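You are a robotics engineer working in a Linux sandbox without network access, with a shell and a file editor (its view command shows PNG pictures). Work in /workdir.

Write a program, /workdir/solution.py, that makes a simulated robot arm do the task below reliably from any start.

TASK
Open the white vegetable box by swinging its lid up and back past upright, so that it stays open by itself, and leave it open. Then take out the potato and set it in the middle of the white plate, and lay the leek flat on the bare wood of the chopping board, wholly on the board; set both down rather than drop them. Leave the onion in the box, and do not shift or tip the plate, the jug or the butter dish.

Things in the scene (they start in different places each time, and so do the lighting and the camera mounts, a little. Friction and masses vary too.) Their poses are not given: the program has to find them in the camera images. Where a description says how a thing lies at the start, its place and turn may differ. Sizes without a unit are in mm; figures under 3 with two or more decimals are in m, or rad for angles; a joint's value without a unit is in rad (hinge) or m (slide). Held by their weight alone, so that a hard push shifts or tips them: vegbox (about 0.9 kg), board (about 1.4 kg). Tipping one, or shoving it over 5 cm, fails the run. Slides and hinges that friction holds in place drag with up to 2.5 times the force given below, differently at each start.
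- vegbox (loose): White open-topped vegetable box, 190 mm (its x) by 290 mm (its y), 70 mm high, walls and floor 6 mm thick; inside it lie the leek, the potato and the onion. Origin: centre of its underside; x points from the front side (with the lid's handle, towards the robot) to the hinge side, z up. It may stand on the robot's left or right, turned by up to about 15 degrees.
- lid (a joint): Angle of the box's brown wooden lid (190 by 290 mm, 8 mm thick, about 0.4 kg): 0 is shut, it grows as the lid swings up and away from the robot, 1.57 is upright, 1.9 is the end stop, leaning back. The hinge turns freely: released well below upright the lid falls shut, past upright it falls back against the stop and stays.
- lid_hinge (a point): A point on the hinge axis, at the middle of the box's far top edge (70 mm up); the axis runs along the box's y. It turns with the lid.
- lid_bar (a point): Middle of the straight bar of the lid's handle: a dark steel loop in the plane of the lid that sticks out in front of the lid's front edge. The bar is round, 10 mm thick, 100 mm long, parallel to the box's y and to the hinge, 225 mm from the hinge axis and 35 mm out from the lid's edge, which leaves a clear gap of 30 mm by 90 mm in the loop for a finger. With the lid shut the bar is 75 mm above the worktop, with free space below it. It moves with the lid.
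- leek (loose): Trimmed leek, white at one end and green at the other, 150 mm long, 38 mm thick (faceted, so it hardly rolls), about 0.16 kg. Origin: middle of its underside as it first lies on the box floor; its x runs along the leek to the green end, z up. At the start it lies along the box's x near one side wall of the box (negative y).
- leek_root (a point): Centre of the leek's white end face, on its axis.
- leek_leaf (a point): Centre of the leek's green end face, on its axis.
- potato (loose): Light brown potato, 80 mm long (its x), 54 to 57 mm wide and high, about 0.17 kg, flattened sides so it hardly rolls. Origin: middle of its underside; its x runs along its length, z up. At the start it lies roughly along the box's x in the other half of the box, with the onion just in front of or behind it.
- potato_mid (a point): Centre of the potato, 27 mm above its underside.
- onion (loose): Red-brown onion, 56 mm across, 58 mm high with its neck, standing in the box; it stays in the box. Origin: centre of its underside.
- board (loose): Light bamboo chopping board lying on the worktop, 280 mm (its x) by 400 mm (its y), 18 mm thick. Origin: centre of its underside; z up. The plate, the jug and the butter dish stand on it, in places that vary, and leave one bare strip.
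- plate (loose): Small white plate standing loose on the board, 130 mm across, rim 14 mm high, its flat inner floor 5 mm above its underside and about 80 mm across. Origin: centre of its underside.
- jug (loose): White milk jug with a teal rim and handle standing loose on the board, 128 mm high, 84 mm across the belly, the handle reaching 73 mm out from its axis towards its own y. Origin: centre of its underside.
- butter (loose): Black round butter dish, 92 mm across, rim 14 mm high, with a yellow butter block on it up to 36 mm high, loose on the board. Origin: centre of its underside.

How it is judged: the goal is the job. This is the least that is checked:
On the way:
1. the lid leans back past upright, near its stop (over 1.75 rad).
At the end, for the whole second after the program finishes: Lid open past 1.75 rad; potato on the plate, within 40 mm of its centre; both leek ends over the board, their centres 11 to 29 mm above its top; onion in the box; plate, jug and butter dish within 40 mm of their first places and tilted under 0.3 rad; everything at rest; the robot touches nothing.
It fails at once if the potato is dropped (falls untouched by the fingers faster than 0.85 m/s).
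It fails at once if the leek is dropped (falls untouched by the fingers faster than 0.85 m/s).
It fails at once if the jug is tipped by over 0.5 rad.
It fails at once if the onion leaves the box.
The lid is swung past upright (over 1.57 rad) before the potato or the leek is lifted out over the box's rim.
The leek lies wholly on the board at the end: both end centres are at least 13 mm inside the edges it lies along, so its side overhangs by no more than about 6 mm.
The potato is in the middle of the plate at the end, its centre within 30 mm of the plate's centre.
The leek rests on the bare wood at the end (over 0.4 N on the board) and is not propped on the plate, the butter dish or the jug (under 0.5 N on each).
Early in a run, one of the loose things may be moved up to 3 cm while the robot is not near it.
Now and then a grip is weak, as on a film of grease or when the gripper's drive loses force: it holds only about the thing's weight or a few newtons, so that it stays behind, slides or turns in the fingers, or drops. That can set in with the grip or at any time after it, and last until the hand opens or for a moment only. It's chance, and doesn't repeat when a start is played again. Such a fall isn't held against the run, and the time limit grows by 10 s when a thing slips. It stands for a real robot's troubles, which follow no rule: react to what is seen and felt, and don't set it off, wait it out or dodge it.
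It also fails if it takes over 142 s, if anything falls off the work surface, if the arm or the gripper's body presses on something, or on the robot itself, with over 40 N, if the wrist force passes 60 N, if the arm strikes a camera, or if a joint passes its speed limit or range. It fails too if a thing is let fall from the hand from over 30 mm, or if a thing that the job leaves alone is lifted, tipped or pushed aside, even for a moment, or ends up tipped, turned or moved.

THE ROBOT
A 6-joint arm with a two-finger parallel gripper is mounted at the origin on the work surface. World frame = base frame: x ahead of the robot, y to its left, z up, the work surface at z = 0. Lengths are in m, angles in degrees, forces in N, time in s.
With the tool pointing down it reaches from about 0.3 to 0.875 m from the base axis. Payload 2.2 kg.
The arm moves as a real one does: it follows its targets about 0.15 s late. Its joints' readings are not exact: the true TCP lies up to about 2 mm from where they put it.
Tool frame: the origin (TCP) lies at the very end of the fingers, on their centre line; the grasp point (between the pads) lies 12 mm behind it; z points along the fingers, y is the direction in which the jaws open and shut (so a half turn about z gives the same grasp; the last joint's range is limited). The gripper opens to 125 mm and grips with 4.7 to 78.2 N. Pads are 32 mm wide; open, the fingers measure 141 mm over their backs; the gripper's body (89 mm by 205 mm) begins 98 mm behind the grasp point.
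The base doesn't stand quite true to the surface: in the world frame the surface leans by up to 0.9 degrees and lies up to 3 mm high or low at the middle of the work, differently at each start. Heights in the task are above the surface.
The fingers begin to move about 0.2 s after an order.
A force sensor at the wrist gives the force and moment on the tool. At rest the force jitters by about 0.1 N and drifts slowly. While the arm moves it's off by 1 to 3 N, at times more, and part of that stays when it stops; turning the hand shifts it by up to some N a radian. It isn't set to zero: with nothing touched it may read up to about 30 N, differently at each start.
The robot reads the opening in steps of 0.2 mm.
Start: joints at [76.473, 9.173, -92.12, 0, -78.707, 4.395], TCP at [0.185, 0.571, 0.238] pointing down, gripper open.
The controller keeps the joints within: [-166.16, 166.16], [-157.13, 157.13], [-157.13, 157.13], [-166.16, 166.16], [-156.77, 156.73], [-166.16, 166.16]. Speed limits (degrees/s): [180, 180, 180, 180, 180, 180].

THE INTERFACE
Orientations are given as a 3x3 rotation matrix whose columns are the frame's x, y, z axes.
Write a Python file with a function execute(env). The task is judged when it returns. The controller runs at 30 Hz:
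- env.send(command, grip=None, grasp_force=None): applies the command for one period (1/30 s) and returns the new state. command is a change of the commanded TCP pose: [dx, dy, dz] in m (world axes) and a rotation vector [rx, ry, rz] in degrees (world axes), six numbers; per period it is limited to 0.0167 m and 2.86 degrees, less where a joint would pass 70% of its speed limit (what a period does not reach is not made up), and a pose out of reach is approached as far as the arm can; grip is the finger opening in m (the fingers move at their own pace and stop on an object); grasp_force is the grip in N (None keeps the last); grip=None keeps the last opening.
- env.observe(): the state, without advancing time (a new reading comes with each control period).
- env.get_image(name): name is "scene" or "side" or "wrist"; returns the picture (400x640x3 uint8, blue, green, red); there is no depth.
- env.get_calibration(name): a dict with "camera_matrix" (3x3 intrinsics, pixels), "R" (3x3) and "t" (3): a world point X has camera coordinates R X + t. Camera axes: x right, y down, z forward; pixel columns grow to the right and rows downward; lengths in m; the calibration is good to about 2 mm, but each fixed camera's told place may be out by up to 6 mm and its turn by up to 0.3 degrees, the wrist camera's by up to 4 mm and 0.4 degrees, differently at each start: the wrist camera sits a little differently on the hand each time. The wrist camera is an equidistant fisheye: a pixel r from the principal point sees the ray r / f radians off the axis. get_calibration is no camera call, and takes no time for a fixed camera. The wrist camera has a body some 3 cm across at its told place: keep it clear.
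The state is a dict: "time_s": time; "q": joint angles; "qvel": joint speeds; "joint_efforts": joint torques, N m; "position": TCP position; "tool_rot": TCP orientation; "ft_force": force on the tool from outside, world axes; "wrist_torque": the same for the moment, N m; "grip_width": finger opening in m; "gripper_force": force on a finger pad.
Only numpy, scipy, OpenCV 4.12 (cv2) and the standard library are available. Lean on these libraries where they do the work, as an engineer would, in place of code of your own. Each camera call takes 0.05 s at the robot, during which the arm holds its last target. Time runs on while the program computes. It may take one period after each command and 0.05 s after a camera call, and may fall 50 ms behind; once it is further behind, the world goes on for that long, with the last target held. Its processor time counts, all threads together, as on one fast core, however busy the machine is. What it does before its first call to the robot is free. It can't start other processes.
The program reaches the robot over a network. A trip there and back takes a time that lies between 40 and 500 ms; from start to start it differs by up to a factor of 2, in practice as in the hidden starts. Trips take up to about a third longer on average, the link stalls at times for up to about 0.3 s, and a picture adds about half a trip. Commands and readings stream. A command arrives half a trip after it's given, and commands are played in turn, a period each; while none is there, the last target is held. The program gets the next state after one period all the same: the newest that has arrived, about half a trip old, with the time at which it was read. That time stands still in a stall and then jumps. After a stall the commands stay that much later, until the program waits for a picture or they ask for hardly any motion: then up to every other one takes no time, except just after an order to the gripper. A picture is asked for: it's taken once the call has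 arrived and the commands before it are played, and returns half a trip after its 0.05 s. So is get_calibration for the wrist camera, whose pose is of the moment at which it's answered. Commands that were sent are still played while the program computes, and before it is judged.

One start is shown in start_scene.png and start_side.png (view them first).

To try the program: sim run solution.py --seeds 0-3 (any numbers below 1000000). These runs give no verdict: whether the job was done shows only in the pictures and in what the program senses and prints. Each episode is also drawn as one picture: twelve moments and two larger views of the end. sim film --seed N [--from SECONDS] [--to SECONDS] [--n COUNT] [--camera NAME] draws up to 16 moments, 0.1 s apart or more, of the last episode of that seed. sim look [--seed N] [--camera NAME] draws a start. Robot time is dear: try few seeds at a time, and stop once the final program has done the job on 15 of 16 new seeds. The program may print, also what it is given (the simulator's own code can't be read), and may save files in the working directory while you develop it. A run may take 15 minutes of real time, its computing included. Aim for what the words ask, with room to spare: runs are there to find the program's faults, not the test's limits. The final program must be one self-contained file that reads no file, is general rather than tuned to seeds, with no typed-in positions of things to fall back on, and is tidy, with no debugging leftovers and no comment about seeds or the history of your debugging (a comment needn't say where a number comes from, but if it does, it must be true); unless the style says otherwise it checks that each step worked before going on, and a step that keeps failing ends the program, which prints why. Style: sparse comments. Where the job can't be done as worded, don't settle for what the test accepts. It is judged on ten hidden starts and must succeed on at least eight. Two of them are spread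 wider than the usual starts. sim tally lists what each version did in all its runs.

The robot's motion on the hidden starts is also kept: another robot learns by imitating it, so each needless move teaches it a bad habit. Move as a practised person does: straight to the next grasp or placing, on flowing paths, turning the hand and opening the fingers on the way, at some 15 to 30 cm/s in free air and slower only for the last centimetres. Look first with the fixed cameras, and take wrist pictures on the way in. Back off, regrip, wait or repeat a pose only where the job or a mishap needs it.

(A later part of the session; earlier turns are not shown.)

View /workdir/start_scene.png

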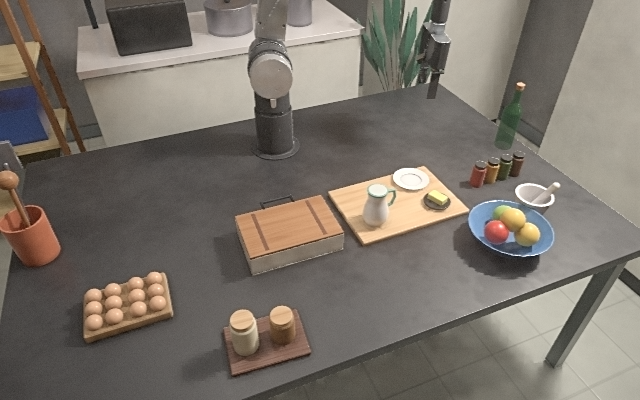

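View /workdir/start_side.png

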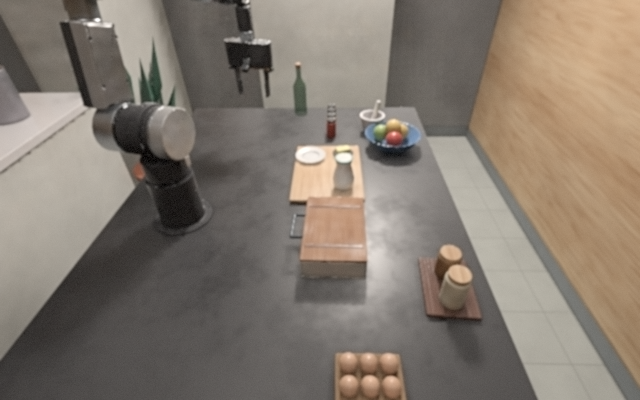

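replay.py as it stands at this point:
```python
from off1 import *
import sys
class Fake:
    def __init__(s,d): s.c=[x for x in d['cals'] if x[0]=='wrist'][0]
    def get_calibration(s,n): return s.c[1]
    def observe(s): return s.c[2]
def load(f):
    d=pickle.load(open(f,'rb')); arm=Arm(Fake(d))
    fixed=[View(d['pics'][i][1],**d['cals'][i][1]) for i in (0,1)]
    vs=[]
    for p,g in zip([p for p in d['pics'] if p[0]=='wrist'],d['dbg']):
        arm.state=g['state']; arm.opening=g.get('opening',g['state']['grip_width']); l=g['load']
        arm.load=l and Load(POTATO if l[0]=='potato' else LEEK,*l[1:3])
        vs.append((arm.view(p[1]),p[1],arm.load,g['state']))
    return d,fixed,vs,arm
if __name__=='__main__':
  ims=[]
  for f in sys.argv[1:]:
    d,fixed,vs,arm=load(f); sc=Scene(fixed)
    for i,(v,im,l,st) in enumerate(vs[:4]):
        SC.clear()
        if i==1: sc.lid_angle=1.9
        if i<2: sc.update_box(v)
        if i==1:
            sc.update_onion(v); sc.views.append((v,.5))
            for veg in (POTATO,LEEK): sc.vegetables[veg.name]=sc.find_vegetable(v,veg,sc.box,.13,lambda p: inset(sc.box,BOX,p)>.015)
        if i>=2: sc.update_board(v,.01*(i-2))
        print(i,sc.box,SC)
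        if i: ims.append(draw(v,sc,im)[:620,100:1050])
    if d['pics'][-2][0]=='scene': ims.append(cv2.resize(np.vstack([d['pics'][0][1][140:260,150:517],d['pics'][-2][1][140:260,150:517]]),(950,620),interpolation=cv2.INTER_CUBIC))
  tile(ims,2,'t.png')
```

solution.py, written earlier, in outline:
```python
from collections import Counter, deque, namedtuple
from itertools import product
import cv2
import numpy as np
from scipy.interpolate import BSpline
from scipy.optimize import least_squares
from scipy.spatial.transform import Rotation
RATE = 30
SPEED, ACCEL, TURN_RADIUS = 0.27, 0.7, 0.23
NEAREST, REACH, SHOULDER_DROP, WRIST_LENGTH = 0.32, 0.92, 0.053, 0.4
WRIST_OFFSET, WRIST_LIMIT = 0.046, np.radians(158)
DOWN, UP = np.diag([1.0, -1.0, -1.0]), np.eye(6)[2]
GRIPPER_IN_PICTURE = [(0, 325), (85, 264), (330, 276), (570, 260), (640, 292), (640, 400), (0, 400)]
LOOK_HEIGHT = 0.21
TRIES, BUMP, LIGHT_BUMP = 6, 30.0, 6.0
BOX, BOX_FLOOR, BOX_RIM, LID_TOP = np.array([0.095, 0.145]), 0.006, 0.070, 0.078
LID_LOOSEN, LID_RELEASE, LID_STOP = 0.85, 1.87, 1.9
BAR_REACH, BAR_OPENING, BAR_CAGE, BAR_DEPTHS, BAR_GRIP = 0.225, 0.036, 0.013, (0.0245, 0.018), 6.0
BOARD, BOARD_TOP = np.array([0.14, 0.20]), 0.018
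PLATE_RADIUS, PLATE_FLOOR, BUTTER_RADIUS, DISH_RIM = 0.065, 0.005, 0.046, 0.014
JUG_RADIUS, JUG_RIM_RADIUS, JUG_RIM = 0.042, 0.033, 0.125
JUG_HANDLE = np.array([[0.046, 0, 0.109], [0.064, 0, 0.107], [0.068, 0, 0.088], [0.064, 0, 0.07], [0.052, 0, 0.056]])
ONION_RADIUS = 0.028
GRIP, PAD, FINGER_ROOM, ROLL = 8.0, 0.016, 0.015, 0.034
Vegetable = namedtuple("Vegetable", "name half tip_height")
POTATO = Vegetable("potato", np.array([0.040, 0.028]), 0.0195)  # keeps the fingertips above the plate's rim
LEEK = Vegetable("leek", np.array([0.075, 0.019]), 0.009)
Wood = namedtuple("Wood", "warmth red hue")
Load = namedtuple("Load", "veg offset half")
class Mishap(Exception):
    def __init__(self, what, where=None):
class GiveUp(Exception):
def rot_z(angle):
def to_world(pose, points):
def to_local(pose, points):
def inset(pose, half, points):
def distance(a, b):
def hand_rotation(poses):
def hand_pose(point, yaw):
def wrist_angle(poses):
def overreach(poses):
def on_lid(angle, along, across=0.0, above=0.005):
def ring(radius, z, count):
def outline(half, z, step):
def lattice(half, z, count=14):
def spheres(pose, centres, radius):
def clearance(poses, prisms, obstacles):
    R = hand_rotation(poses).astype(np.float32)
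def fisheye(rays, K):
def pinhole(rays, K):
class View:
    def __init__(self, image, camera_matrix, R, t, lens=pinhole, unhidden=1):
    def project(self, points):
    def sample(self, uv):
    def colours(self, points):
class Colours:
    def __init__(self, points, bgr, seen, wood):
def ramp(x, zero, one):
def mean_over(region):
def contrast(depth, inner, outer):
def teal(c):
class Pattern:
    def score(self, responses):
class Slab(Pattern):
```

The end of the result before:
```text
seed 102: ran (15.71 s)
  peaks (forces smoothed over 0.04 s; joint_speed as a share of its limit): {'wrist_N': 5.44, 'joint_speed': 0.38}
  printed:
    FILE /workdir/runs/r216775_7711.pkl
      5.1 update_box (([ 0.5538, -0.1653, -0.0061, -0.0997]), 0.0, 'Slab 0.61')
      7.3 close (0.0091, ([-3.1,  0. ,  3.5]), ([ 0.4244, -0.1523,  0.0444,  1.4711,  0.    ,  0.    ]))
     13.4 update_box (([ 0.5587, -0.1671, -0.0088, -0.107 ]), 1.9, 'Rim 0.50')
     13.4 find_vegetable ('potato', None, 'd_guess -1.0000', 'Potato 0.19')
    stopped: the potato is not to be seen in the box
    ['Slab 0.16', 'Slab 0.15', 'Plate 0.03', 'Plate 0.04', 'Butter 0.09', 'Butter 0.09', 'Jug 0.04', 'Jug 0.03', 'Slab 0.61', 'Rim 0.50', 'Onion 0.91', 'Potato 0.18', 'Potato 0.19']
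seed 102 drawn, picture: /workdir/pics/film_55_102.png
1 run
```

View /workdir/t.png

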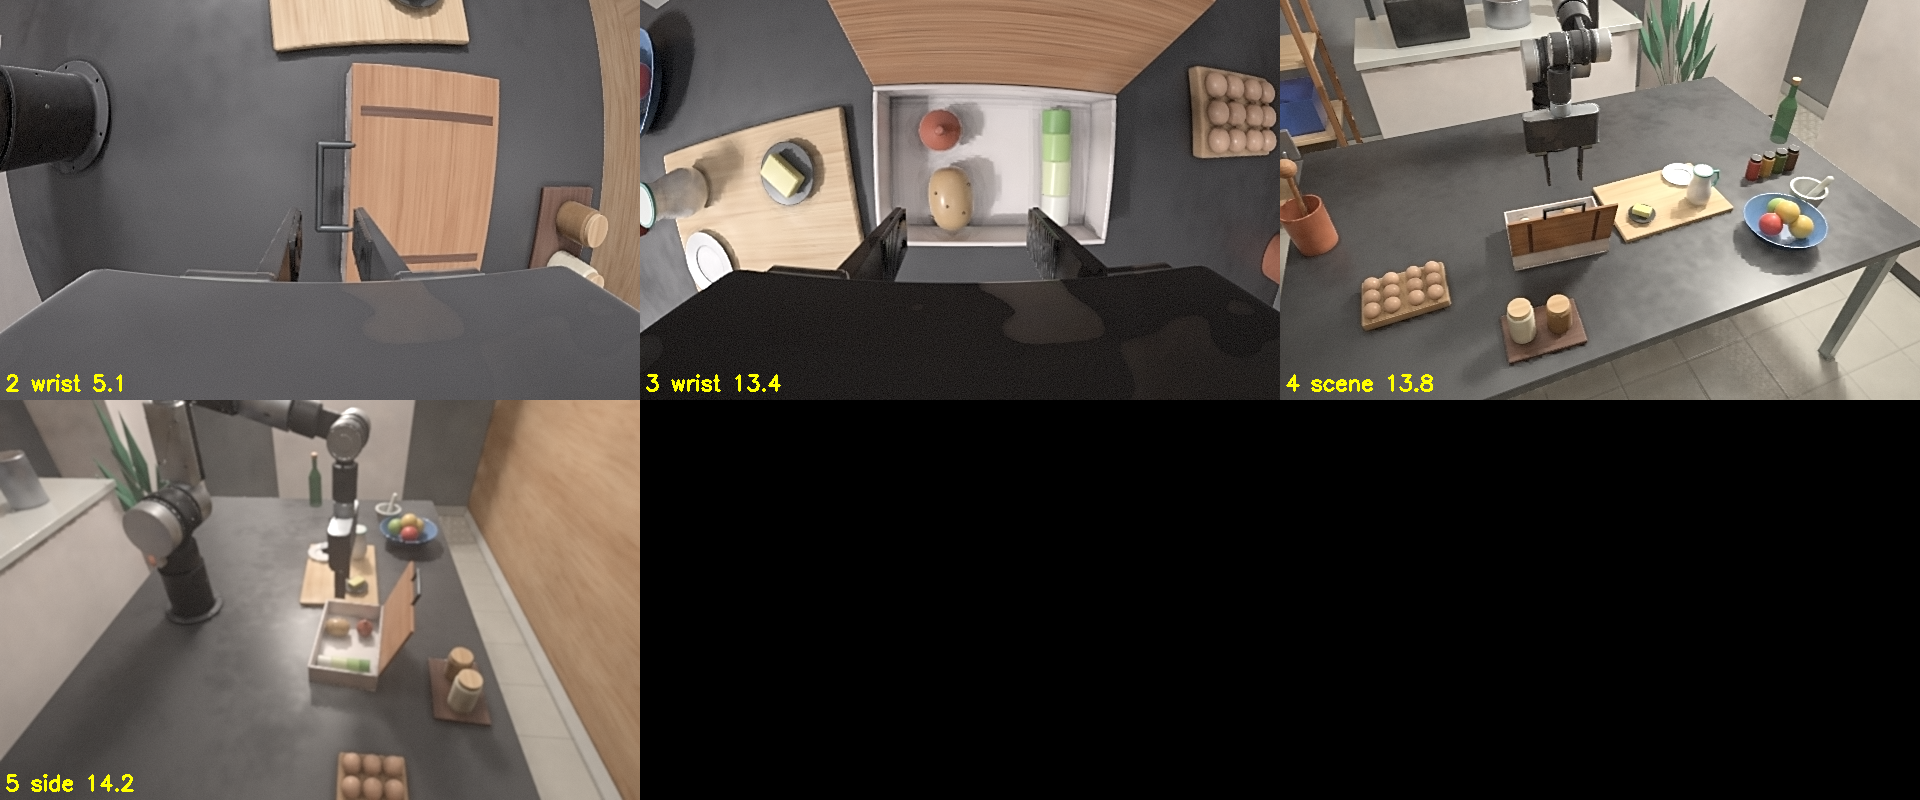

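```bash
cd /workdir && cat off1.py | head -40; ls data | head; cat > o9.py <<'EOF'
from replay import *
import glob
seen=set()
for f in sorted(glob.glob('runs/r2*')):
    try:
        d,fixed,vs,arm=load(f); v=vs[1][0]
    except Exception as e: continue
    key=round(float(d['cals'][0][1]['t'][0]),5)
    if key in seen: continue
    seen.add(key)
    SC.clear(); sc=Scene(fixed); s0=list(SC); sc.update_box(vs[0][0]); sc.lid_angle=1.9; sc.update_box(v)
    c=v.colours(to_world(sc.box,lattice(BOX-.01,.006,30))); b=c.bgr[c.seen]
    lv=b.mean(1); w=np.median(b[(lv>np.percentile(lv,40))&(b.max(1)<250)],0)
    def table(v):
        p=lattice(np.array([.25,.45]),0,40)+[.55,0,0]; c=v.colours(p)
        m=c.seen&(inset(sc.box,BOX,p)<-.08)&(inset(sc.board,BOARD,p)<-.04)
        b=c.bgr[m]; return np.median(b/b.mean(1,keepdims=True),0).round(3)
    sc.update_onion(v)
    hue=c.hue[c.seen&(c.warmth>.22)]
    p=sc.find_vegetable(v,POTATO,sc.box,.13,lambda p: inset(sc.box,BOX,p)>.015)
    print(f[5:12],'white',w.round(),(w/w.mean()).round(3),'table',table(v),table(vs[0][0]),'|',table(fixed[0]),table(fixed[1]),'hue',np.percentile(hue,[10,80]).round(2),SC[-1])
    print('       ',s0)
EOF
python3 o9.py
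```

```text
from solution import *
import pickle,glob,time
np.set_printoptions(precision=4,suppress=True,linewidth=200)
def draw(v,sc,im):
    im=cv2.resize(im,None,fx=2,fy=2,interpolation=cv2.INTER_CUBIC)
    def pts(P,col):
        for u in v.project(P.reshape(-1,3)): cv2.circle(im,tuple(np.int32(u*2+1).tolist()),1,col,-1)
    pts(to_world(sc.box,outline(BOX,LID_TOP if sc.lid_angle==0 else BOX_RIM,.015)[0]),(0,0,255))
    pts(to_world(sc.board,outline(BOARD,BOARD_TOP,.015)[0]),(0,0,255))
    pts(to_world(sc.plate,ring(.065,.014,24)),(255,0,0));pts(to_world(sc.butter,ring(.046,.014,20)),(0,255,0))
    pts(to_world(sc.jug,np.vstack([ring(JUG_RIM_RADIUS,JUG_RIM,12),JUG_HANDLE])),(255,0,255))
    if sc.onion is not None: pts(to_world(sc.onion,ring(.028,.026,16)),(255,255,0))
    if 'potato' in sc.vegetables: pts(to_world(sc.vegetables['potato'],ring(1,.027,24)*[.04,.028,1]),(255,0,0))
    if 'leek' in sc.vegetables: pts(to_world(sc.vegetables['leek'],np.vstack([outline(LEEK.half,.019,.008)[0],[[-.036,0,.038],[.009,0,.038]]])),(255,0,0))
    m=cv2.resize(v.pixels[...,3],None,fx=2,fy=2)<.5; im[m]=im[m]//2+np.uint8([60,0,0])
    return im
def tile(ims,c,name):
    while len(ims)%c: ims.append(ims[0]*0)
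    cv2.imwrite(name,np.vstack([np.hstack(ims[i:i+c]) for i in range(0,len(ims),c)]))
import solution
_m=solution.match
def match2(v,p,*a,**k):
    r=_m(v,p,*a,**k); SC.append("%s %.2f"%(type(p).__name__,r[1])); return r
SC=[];solution.match=match2
if __name__=='__main__':
  ims=[]
  for i,f in enumerate(sorted(glob.glob('data/g*.pkl'))):
    d=pickle.load(open(f,'rb'))
    vs=[View(d[n],**d[n+'_cal']) for n in ('scene','side')]
    t=time.time(); sc=Scene(vs); print(i,round(time.time()-t,3),sc.box,sc.board,to_local(sc.board,np.array([sc.jug,sc.plate,sc.butter]))[:,:2].ravel(),np.degrees(sc.jug[3]).round())
    print(SC); SC.clear()
    u=np.int32(vs[0].project(sc.board[:3])*2)
    ims.append(draw(vs[0],sc,d['scene'])[u[1]-150:u[1]+110,u[0]-180:u[0]+180])
  tile(ims,5,'t.png')
g000_1110.pkl
g001_1111.pkl
g002_1403.pkl
g003_1400.pkl
g004_1406.pkl
g005_1405.pkl
g006_1737.pkl
g007_1740.pkl
g008_1746.pkl
g009_1743.pkl
r214615 white [177. 187. 191.] [0.955 1.012 1.033] table [1.006 0.986 1.006] [1.006 0.987 1.006] | [0.978 0.996 1.026] [0.974 0.991 1.035] hue [0.18 0.52] Potato 0.80
        ['Slab 0.24', 'Slab 0.20', 'Plate 0.24', 'Plate 0.25', 'Butter 0.20', 'Butter 0.19', 'Jug 0.24', 'Jug 0.24']
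r214615 white [150. 152. 155.] [0.986 0.996 1.018] table [1.    0.979 1.02 ] [1.008 0.985 1.008] | [0.98  0.995 1.025] [0.981 0.991 1.027] hue [0.14 0.49] Potato 0.75
        ['Slab 0.25', 'Slab 0.24', 'Plate 0.37', 'Plate 0.39', 'Butter 0.39', 'Butter 0.39', 'Jug 0.52', 'Jug 0.53']
r214938 white [195. 204. 211.] [0.956 1.005 1.039] table [1.001 0.985 1.011] [1.002 0.99  1.008] | [0.978 0.997 1.025] [0.977 0.994 1.028] hue [0.19 0.53] Potato 0.78
        ['Slab 0.22', 'Slab 0.23', 'Plate 0.34', 'Plate 0.35', 'Butter 0.37', 'Butter 0.37', 'Jug 0.47', 'Jug 0.48']
r214939 white [176. 183. 186.] [0.97  1.005 1.025] table [1.007 0.989 1.003] [1.01  0.988 1.002] | [0.973 0.996 1.031] [0.962 0.994 1.044] hue [0.17 0.53] Potato 0.80
        ['Slab 0.26', 'Slab 0.19', 'Plate 0.23', 'Plate 0.23', 'Butter 0.25', 'Butter 0.24', 'Jug 0.24', 'Jug 0.24']
r214939 white [201. 209. 212.] [0.968 1.007 1.024] table [1.007 0.982 1.008] [1.013 0.985 1.003] | [0.968 1.003 1.03 ] [0.98  0.997 1.023] hue [0.18 0.53] Potato 0.81
        ['Slab 0.18', 'Slab 0.26', 'Plate 0.28', 'Plate 0.29', 'Butter 0.38', 'Butter 0.39', 'Jug 0.27', 'Jug 0.28']
r214939 white [168. 178. 182.] [0.958 1.01  1.032] table [1.004 0.987 1.007] [1.006 0.983 1.012] | [0.957 0.992 1.051] [0.967 0.993 1.04 ] hue [0.18 0.52] Potato 0.76
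        ['Slab 0.20', 'Slab 0.17', 'Plate 0.25', 'Plate 0.26', 'Butter 0.22', 'Butter 0.22', 'Jug 0.24', 'Jug 0.24']
r215114 white [193. 210. 211.] [0.945 1.025 1.03 ] table [0.992 0.981 1.022] [1.013 0.991 0.997] | [0.963 0.994 1.043] [0.977 0.998 1.025] hue [0.19 0.55] Potato 0.80
        ['Slab 0.15', 'Slab 0.19', 'Plate 0.34', 'Plate 0.35', 'Butter 0.34', 'Butter 0.34', 'Jug 0.34', 'Jug 0.34']
r215114 white [166. 185. 194.] [0.914 1.019 1.066] table [1.007 0.984 1.008] [1.005 0.986 1.009] | [0.961 0.997 1.042] [0.968 0.99  1.041] hue [0.17 0.51] Potato 0.79
        ['Slab 0.22', 'Slab 0.18', 'Plate 0.25', 'Plate 0.25', 'Butter 0.27', 'Butter 0.27', 'Jug 0.11', 'Jug 0.11']
r215306 white [164. 183. 183.] [0.929 1.034 1.037] table [1.003 0.987 1.006] [1.007 0.99  1.003] | [0.956 1.001 1.043] [0.962 0.99  1.048] hue [0.2  0.54] Potato 0.78
        ['Slab 0.17', 'Slab 0.11', 'Plate 0.28', 'Plate 0.29', 'Butter 0.19', 'Butter 0.18', 'Jug 0.27', 'Jug 0.28']
r215306 white [185. 195. 202.] [0.952 1.005 1.043] table [0.828 0.974 1.204] [1.004 0.987 1.006] | [0.973 0.993 1.033] [0.959 0.992 1.049] hue [0.18 0.52] Potato 0.79
        ['Slab 0.21', 'Slab 0.19', 'Plate 0.24', 'Plate 0.24', 'Butter 0.31', 'Butter 0.31', 'Jug 0.35', 'Jug 0.35']
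r215306 white [181. 195. 198.] [0.945 1.017 1.037] table [0.993 0.993 1.013] [0.994 0.993 1.012] | [0.968 0.994 1.037] [0.966 0.995 1.039] hue [0.19 0.53] Potato 0.75
        ['Slab 0.20', 'Slab 0.15', 'Plate 0.24', 'Plate 0.24', 'Butter 0.21', 'Butter 0.20', 'Jug 0.21', 'Jug 0.22']
r215431 white [171. 179. 182.] [0.964 1.011 1.025] table [1.005 0.988 1.005] [1.008 0.987 1.005] | [0.975 0.989 1.036] [0.964 0.994 1.042] hue [0.17 0.52] Potato 0.80
        ['Slab 0.20', 'Slab 0.16', 'Plate 0.29', 'Plate 0.30', 'Butter 0.24', 'Butter 0.23', 'Jug 0.20', 'Jug 0.21']
r215462 white [159. 166. 173.] [0.959 1.    1.041] table [1.01  0.984 1.003] [1.012 0.988 1.001] | [0.975 0.999 1.025] [0.975 0.996 1.029] hue [0.18 0.53] Potato 0.73
        ['Slab 0.20', 'Slab 0.22', 'Plate 0.26', 'Plate 0.27', 'Butter 0.30', 'Butter 0.29', 'Jug 0.33', 'Jug 0.33']
r215505 white [199. 207. 211.] [0.965 1.008 1.026] table [0.996 0.981 1.021] [1.006 0.987 1.006] | [0.989 1.    1.011] [0.975 0.994 1.03 ] hue [0.17 0.52] Potato 0.82
        ['Slab 0.23', 'Slab 0.26', 'Plate 0.30', 'Plate 0.31', 'Butter 0.34', 'Butter 0.35', 'Jug 0.30', 'Jug 0.30']
r215973 white [193. 201. 204.] [0.97  1.008 1.023] table [1.003 0.99  1.005] [1.006 0.988 1.005] | [0.988 0.995 1.016] [0.977 1.    1.023] hue [0.17 0.52] Potato 0.79
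        ['Slab 0.28', 'Slab 0.19', 'Plate 0.35', 'Plate 0.37', 'Butter 0.38', 'Butter 0.37', 'Jug 0.37', 'Jug 0.38']
r215973 white [189. 197. 204.] [0.962 1.001 1.037] table [0.992 0.987 1.019] [1.009 0.991 1.   ] | [0.971 1.001 1.027] [0.972 0.995 1.032] hue [0.16 0.53] Potato 0.77
        ['Slab 0.21', 'Slab 0.20', 'Plate 0.33', 'Plate 0.35', 'Butter 0.28', 'Butter 0.28', 'Jug 0.39', 'Jug 0.39']
r215974 white [190. 202. 203.] [0.958 1.019 1.024] table [0.995 0.99  1.015] [1.002 0.991 1.006] | [0.949 0.997 1.055] [0.963 0.996 1.04 ] hue [0.2  0.54] Potato 0.74
        ['Slab 0.21', 'Slab 0.19', 'Plate 0.32', 'Plate 0.34', 'Butter 0.33', 'Butter 0.33', 'Jug 0.33', 'Jug 0.34']
r216163 white [186. 190. 192.] [0.98  1.005 1.015] table [1.016 0.983 0.999] [1.016 0.985 0.998] | [0.973 1.006 1.021] [0.983 0.991 1.025] hue [0.16 0.52] Potato 0.81
        ['Slab 0.30', 'Slab 0.21', 'Plate 0.32', 'Plate 0.33', 'Butter 0.26', 'Butter 0.26', 'Jug 0.32', 'Jug 0.32']
r216163 white [188. 201. 205.] [0.951 1.013 1.035] table [1.007 0.984 1.007] [1.007 0.987 1.006] | [0.96  0.998 1.042] [0.969 0.996 1.034] hue [0.18 0.52] Potato 0.80
        ['Slab 0.22', 'Slab 0.19', 'Plate 0.27', 'Plate 0.27', 'Butter 0.33', 'Butter 0.33', 'Jug 0.33', 'Jug 0.34']
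r216213 white [190. 194. 199.] [0.979 0.995 1.026] table [1.005 0.982 1.003] [1.016 0.987 0.997] | [0.985 0.997 1.017] [0.97  0.998 1.032] hue [0.16 0.53] Potato 0.77
        ['Slab 0.20', 'Slab 0.26', 'Plate 0.34', 'Plate 0.36', 'Butter 0.33', 'Butter 0.32', 'Jug 0.36', 'Jug 0.36']
r216321 white [185. 195. 201.] [0.955 1.008 1.037] table [1.005 0.986 1.008] [1.006 0.987 1.006] | [0.98 1.   1.02] [0.979 0.999 1.022] hue [0.18 0.52] Potato 0.82
        ['Slab 0.23', 'Slab 0.28', 'Plate 0.33', 'Plate 0.34', 'Butter 0.35', 'Butter 0.35', 'Jug 0.33', 'Jug 0.34']
r216392 white [186. 201. 203.] [0.946 1.021 1.033] table [1.   0.99 1.01] [1.001 0.989 1.01 ] | [0.969 0.997 1.034] [0.962 1.    1.038] hue [0.19 0.52] Potato 0.82
        ['Slab 0.21', 'Slab 0.19', 'Plate 0.33', 'Plate 0.34', 'Butter 0.32', 'Butter 0.31', 'Jug 0.31', 'Jug 0.31']
r216775 white [186. 196. 203.] [0.953 1.006 1.041] table [0.942 0.991 1.061] [1.007 0.989 1.005] | [0.966 1.006 1.031] [0.949 0.995 1.059] hue [0.18 0.52] Potato 0.19
        ['Slab 0.16', 'Slab 0.15', 'Plate 0.03', 'Plate 0.04', 'Butter 0.09', 'Butter 0.09', 'Jug 0.04', 'Jug 0.03']
```

```bash
cd /workdir && cat > o10.py <<'EOF'
from replay import *
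d,fixed,vs,arm=load('runs/r216775_7711.pkl'); sc=Scene(fixed); print(sc.box,sc.board)
ims=[draw(fixed[i],sc,d['pics'][i][1])[100:700,200:1100] for i in (0,1)]
ax=np.arange(-.5,.5,.002)
for v in fixed:
    g=np.stack(np.meshgrid(ax,ax,[.018],indexing='ij'),-1)[:,:,0]+[.5,0,0]
    c=v.colours(g); L=np.uint8(255*ramp(c.warmth,.04,.26))
    ims.append(cv2.resize(np.hstack([np.uint8(c.bgr),cv2.cvtColor(L,cv2.COLOR_GRAY2BGR)]),(900,600)))
tile(ims,2,'t.png')
EOF
python3 o10.py
```

View /workdir/t.png

```text
[ 0.556  -0.175   0.     -0.0873] [ 0.521  -0.119   0.     -0.0873]
```

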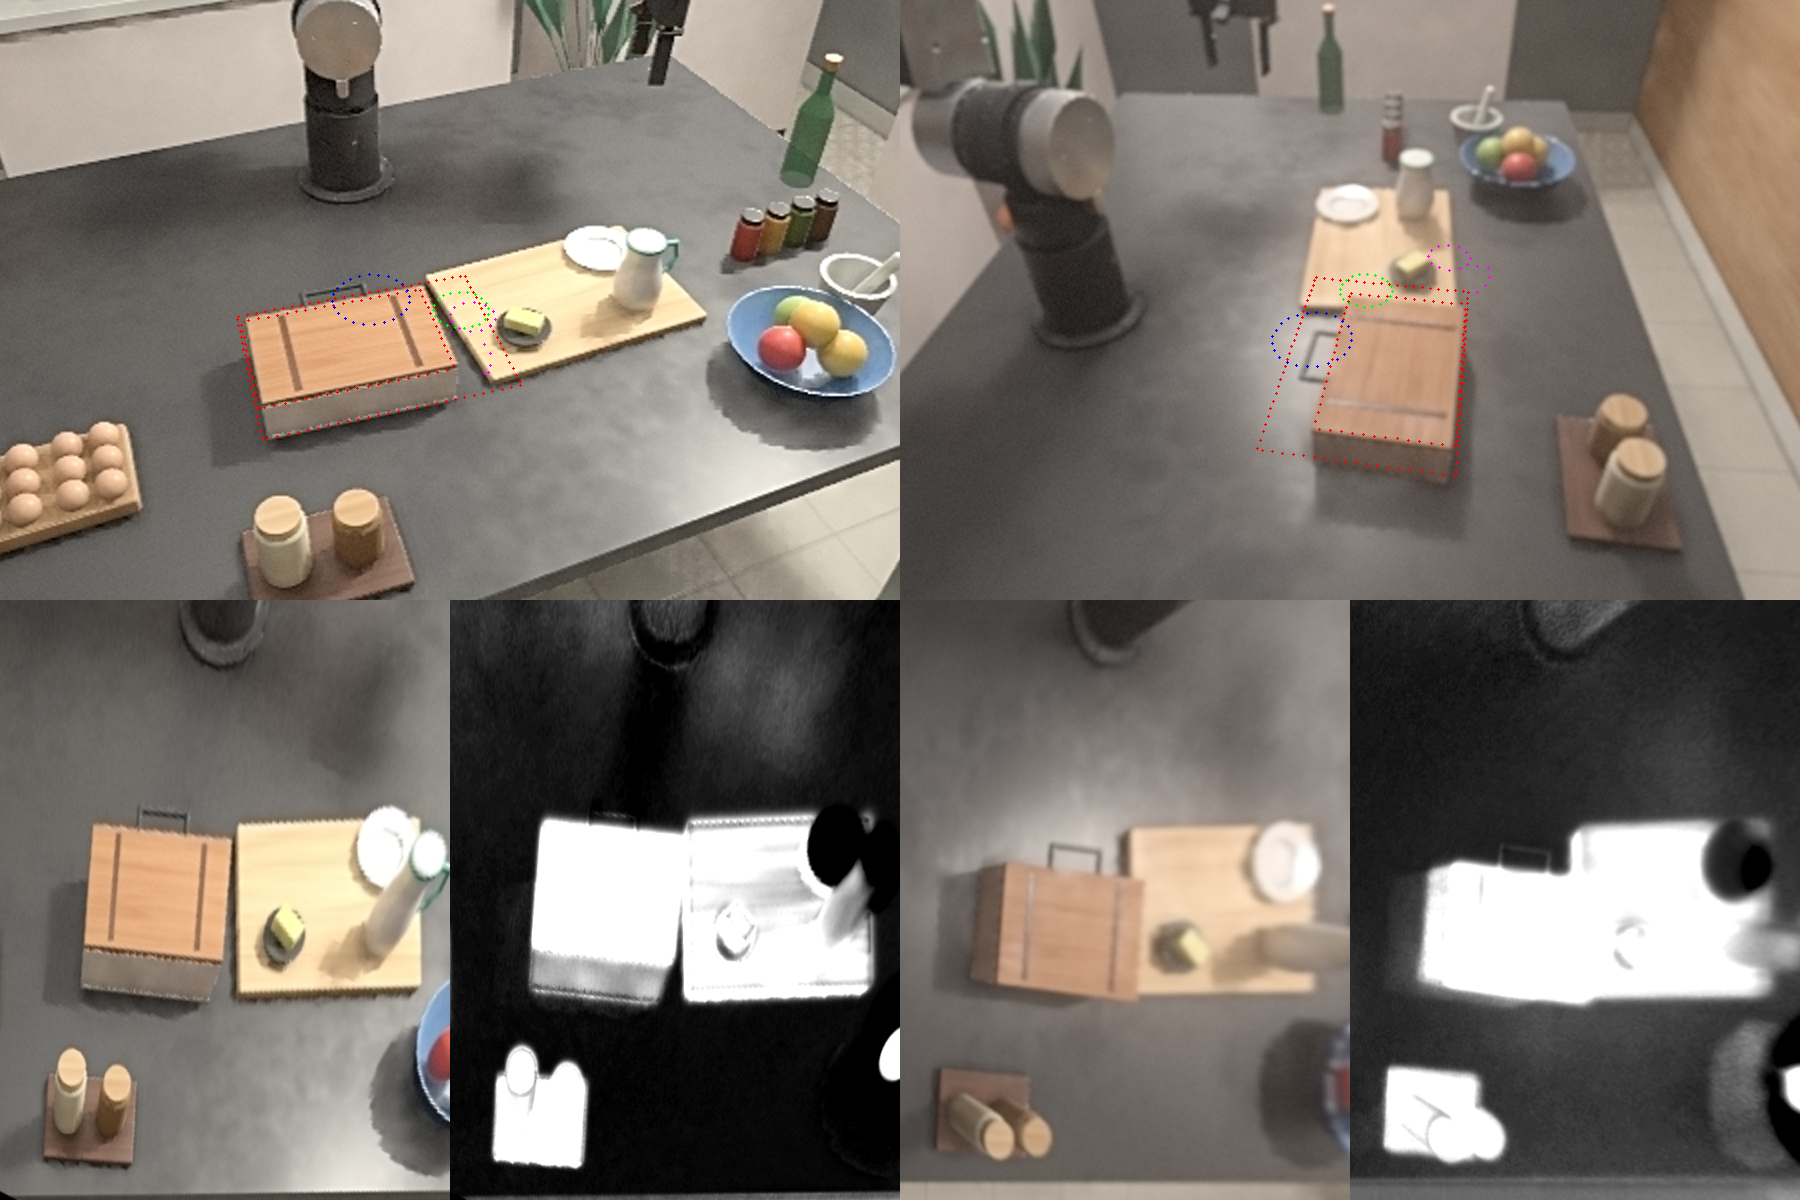

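```bash
cd /workdir && cat grab.py; cat > starts.py <<'EOF'
from replay import *
import glob
def starts():
    out={}
    for f in sorted(glob.glob('data/g*.pkl')):
        d=pickle.load(open(f,'rb')); out.setdefault(round(float(d['scene_cal']['t'][0]),5),(f,[(d[n],d[n+'_cal']) for n in('scene','side')]))
    for f in sorted(glob.glob('runs/r2*')):
        d=pickle.load(open(f,'rb'))
        if len(d['cals'])>1: out.setdefault(round(float(d['cals'][0][1]['t'][0]),5),(f,[(d['pics'][i][1],d['cals'][i][1]) for i in(0,1)]))
    return list(out.values())
if __name__=='__main__':
  for f,P in starts():
    V=[View(im,**c) for im,c in P]; sc=Scene(V)
    if '216775' in f: sc.board=np.array([.505,.22,0,0])
    s=''
    for v in V:
        for pose,h,z in((sc.box,BOX,.078),(sc.board,BOARD,.018)):
            c=v.colours(to_world(pose,lattice(h-.02,z,20))); m=c.warmth>.15
            s+=' h%.2f w%.2f g%3d '%(np.median(c.hue[m]),np.median(c.warmth[m]),np.median(c.bgr[...,1][m]))
        s+='|'
    print(f[5:12],sc.box[[0,1,3]].round(2),sc.board[[0,1,3]].round(2),s,V[0].eye.round(2))
EOF
python3 starts.py
```

```text
import numpy as np, pickle, time, os, glob
def execute(env):
    d={}
    s=env.observe(); d['state']=s
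    for n in ('scene','side'):
        d[n]=env.get_image(n); d[n+'_cal']=env.get_calibration(n)
    s2=env.observe()
    pickle.dump(d,open('/workdir/data/g%03d_%d.pkl'%(len(glob.glob('/workdir/data/g*.pkl')),os.getpid()),'wb'))
    np.set_printoptions(precision=4,suppress=True)
    print(s['position'],s2['position'],s2['time_s'])
g000_11 [0.56 0.16 0.17] [ 0.42 -0.27  0.  ]  h0.39 w0.52 g158  h0.55 w0.37 g205 | h0.36 w0.44 g153  h0.52 w0.33 g198 | [ 1.52 -0.43  0.98]
g001_11 [ 0.51 -0.21 -0.26] [0.46 0.29 0.09]  h0.41 w0.50 g143  h0.49 w0.32 g205 | h0.35 w0.35 g153  h0.43 w0.27 g203 | [ 1.5  -0.42  1.03]
g002_14 [ 0.44 -0.33 -0.17] [ 0.52  0.32 -0.09]  h0.43 w0.54 g154  h0.69 w0.28 g231 | h0.39 w0.43 g150  h0.52 w0.25 g218 | [ 1.52 -0.41  1.01]
g003_14 [0.46 0.29 0.  ] [ 0.57 -0.15 -0.09]  h0.43 w0.46 g170  h0.56 w0.36 g211 | h0.38 w0.17 g205  h0.51 w0.27 g203 | [ 1.5  -0.42  1.03]
g004_14 [ 0.56  0.2  -0.09] [ 0.49 -0.26 -0.09]  h0.44 w0.50 g161  h0.55 w0.34 g198 | h0.39 w0.37 g157  h0.52 w0.30 g183 | [ 1.51 -0.43  1.01]
g005_14 [ 0.47 -0.29 -0.17] [ 0.64  0.17 -0.09]  h0.40 w0.49 g151  h0.51 w0.35 g206 | h0.36 w0.33 g153  h0.46 w0.24 g200 | [ 1.53 -0.39  1.01]
g006_17 [ 0.51 -0.26 -0.09] [ 0.46  0.29 -0.09]  h0.44 w0.50 g146  h0.48 w0.28 g194 | h0.40 w0.43 g136  h0.46 w0.32 g168 | [ 1.51 -0.42  1.01]
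g007_17 [ 0.53  0.31 -0.09] [ 0.55 -0.13  0.09]  h0.40 w0.41 g165  h0.52 w0.38 g187 | h0.39 w0.20 g194  h0.51 w0.28 g186 | [ 1.49 -0.44  0.99]
g008_17 [0.56 0.26 0.09] [ 0.57 -0.2   0.09]  h0.43 w0.49 g174  h0.48 w0.39 g192 | h0.38 w0.32 g177  h0.44 w0.33 g176 | [ 1.52 -0.4   0.99]
g009_17 [ 0.54 -0.15  0.17] [ 0.55  0.23 -0.09]  h0.43 w0.46 g153  h0.57 w0.30 g218 | h0.36 w0.28 g166  h0.45 w0.27 g209 | [ 1.54 -0.41  0.98]
g010_19 [ 0.6  -0.14 -0.17] [0.48 0.28 0.09]  h0.40 w0.47 g159  h0.54 w0.33 g213 | h0.37 w0.31 g161  h0.47 w0.26 g202 | [ 1.51 -0.41  1.  ]
g011_19 [ 0.45 -0.33 -0.26] [ 0.48  0.2  -0.09]  h0.42 w0.54 g144  h0.56 w0.32 g217 | h0.38 w0.41 g141  h0.45 w0.28 g206 | [ 1.49 -0.39  1.02]
g012_20 [ 0.56  0.19 -0.17] [ 0.48 -0.27 -0.09]  h0.41 w0.51 g144  h0.53 w0.35 g178 | h0.38 w0.44 g138  h0.50 w0.34 g161 | [ 1.5  -0.4   1.04]
g013_21 [ 0.58  0.23 -0.17] [ 0.56 -0.18 -0.09]  h0.43 w0.49 g165  h0.56 w0.34 g206 | h0.37 w0.34 g159  h0.50 w0.31 g184 | [ 1.53 -0.41  1.01]
g014_22 [0.59 0.15 0.17] [ 0.49 -0.27  0.09]  h0.42 w0.47 g153  h0.54 w0.36 g179 | h0.38 w0.32 g144  h0.50 w0.32 g154 | [ 1.51 -0.41  1.02]
g015_23 [ 0.51 -0.22 -0.17] [0.44 0.24 0.  ]  h0.40 w0.49 g155  h0.55 w0.32 g208 | h0.39 w0.40 g140  h0.54 w0.29 g183 | [ 1.5  -0.44  0.99]
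g016_24 [ 0.57  0.18 -0.09] [ 0.46 -0.23  0.09]  h0.41 w0.53 g165  h0.56 w0.39 g179 | h0.38 w0.44 g152  h0.53 w0.35 g161 | [ 1.53 -0.41  1.  ]
g017_24 [ 0.55 -0.19 -0.09] [0.44 0.29 0.  ]  h0.45 w0.43 g143  h0.56 w0.33 g172 | h0.38 w0.29 g148  h0.48 w0.25 g183 | [ 1.51 -0.44  1.01]
r216163 [ 0.61  0.14 -0.17] [ 0.58 -0.27  0.09]  h0.43 w0.51 g156  h0.59 w0.36 g173 | h0.39 w0.32 g167  h0.55 w0.32 g161 | [ 1.5  -0.41  1.01]
r216213 [ 0.51  0.13 -0.17] [ 0.44 -0.28  0.  ]  h0.43 w0.49 g172  h0.52 w0.36 g183 | h0.38 w0.21 g199  h0.49 w0.32 g165 | [ 1.52 -0.42  1.01]
r216321 [0.61 0.1  0.  ] [ 0.44 -0.29  0.09]  h0.40 w0.46 g160  h0.56 w0.36 g185 | h0.36 w0.21 g188  h0.53 w0.30 g174 | [ 1.5  -0.41  1.04]
r216392 [ 0.44 -0.34 -0.17] [ 0.5   0.31 -0.09]  h0.40 w0.52 g157  h0.51 w0.34 g209 | h0.38 w0.34 g166  h0.48 w0.28 g211 | [ 1.52 -0.42  1.02]
r216775 [ 0.56 -0.18 -0.09] [0.5  0.22 0.  ]  h0.45 w0.50 g177  h0.69 w0.28 g231 | h0.40 w0.39 g157  h0.51 w0.28 g201 | [ 1.53 -0.43  1.01]
```

```bash
cd /workdir && cat > o11.py <<'EOF'
from starts import *
import solution as S
class Slab2(Slab):
    def __init__(s,b,we,wi,soft): s.__dict__.update(b.__dict__); s.we,s.wi,s.soft=we,wi,soft
    def layers(self,c):
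        shade=np.log(c.bgr+20)
        gx,gy=(cv2.Sobel(shade,-1,*o)/8 for o in((0,1),(1,0)))
        e=(gx*gx+gy*gy).sum(-1)+self.soft**2
        return [ramp(c.warmth,.04,.26)-.5,(gx*gx-gy*gy).sum(-1)/e,(2*gx*gy).sum(-1)/e]
    def kernels(self,x,y,yaw):
        dx,dy=self.half[0]-np.abs(x),self.half[1]-np.abs(y); d=np.minimum(dx,dy)
        edge=self.we*mean_over(np.exp(-(d/.007)**2))*np.where(dx<dy,1,-1)
        return [contrast(d,.02,.02)+self.wi*mean_over(d>0),edge*np.cos(2*yaw),edge*np.sin(2*yaw)]
ST=starts(); G=np.array([.5,0,0]); Y=np.radians(np.arange(-35,36,5))
T=[]
for f,P in ST:
    V=[View(im,**c) for im,c in P]; sc=Scene(V)
    if '216775' in f: sc.board=np.array([.505,.22,0,0])
    T.append(([(v,.25) for v in V],sc.box,sc.board))
for we,wi,soft in((0,0,.05),(.5,0,.05),(1,0,.05),(1,.3,.05),(1,.3,.1),(1,.3,.025)):
    R=[]
    for V,box,board in T:
        r=[]
        for pat,truth in((Scene.LID,box),(Scene.WOOD,board)):
            p=Slab2(pat,we,wi,soft)
            a=S._m(V,p,truth,.03,.007,Y)[1] if hasattr(S,'_m') else match(V,p,truth,.03,.007,Y)[1]
            b=match(V,p,G,.5,.007,Y,lambda q:distance(q,truth)>.12)[1]
            r+=[a,b,b/a]
        R.append(r)
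    R=np.array(R); print(we,wi,soft,'min true',R.min(0)[[0,3]].round(2),'worst ratios',np.sort(R[:,2])[-3:].round(2),np.sort(R[:,5])[-3:].round(2))
EOF
python3 o11.py
```

```text
0 0 0.05 min true [0.15 0.11] worst ratios [0.67 0.75 0.77] [0.82 0.86 1.04]
0.5 0 0.05 min true [0.3  0.24] worst ratios [0.52 0.56 0.56] [0.68 0.78 0.81]
1 0 0.05 min true [0.43 0.38] worst ratios [0.51 0.51 0.55] [0.68 0.72 0.73]
1 0.3 0.05 min true [0.5  0.42] worst ratios [0.52 0.54 0.58] [0.67 0.72 0.77]
1 0.3 0.1 min true [0.45 0.37] worst ratios [0.56 0.57 0.63] [0.69 0.72 0.78]
1 0.3 0.025 min true [0.54 0.47] worst ratios [0.53 0.54 0.56] [0.64 0.72 0.76]
```

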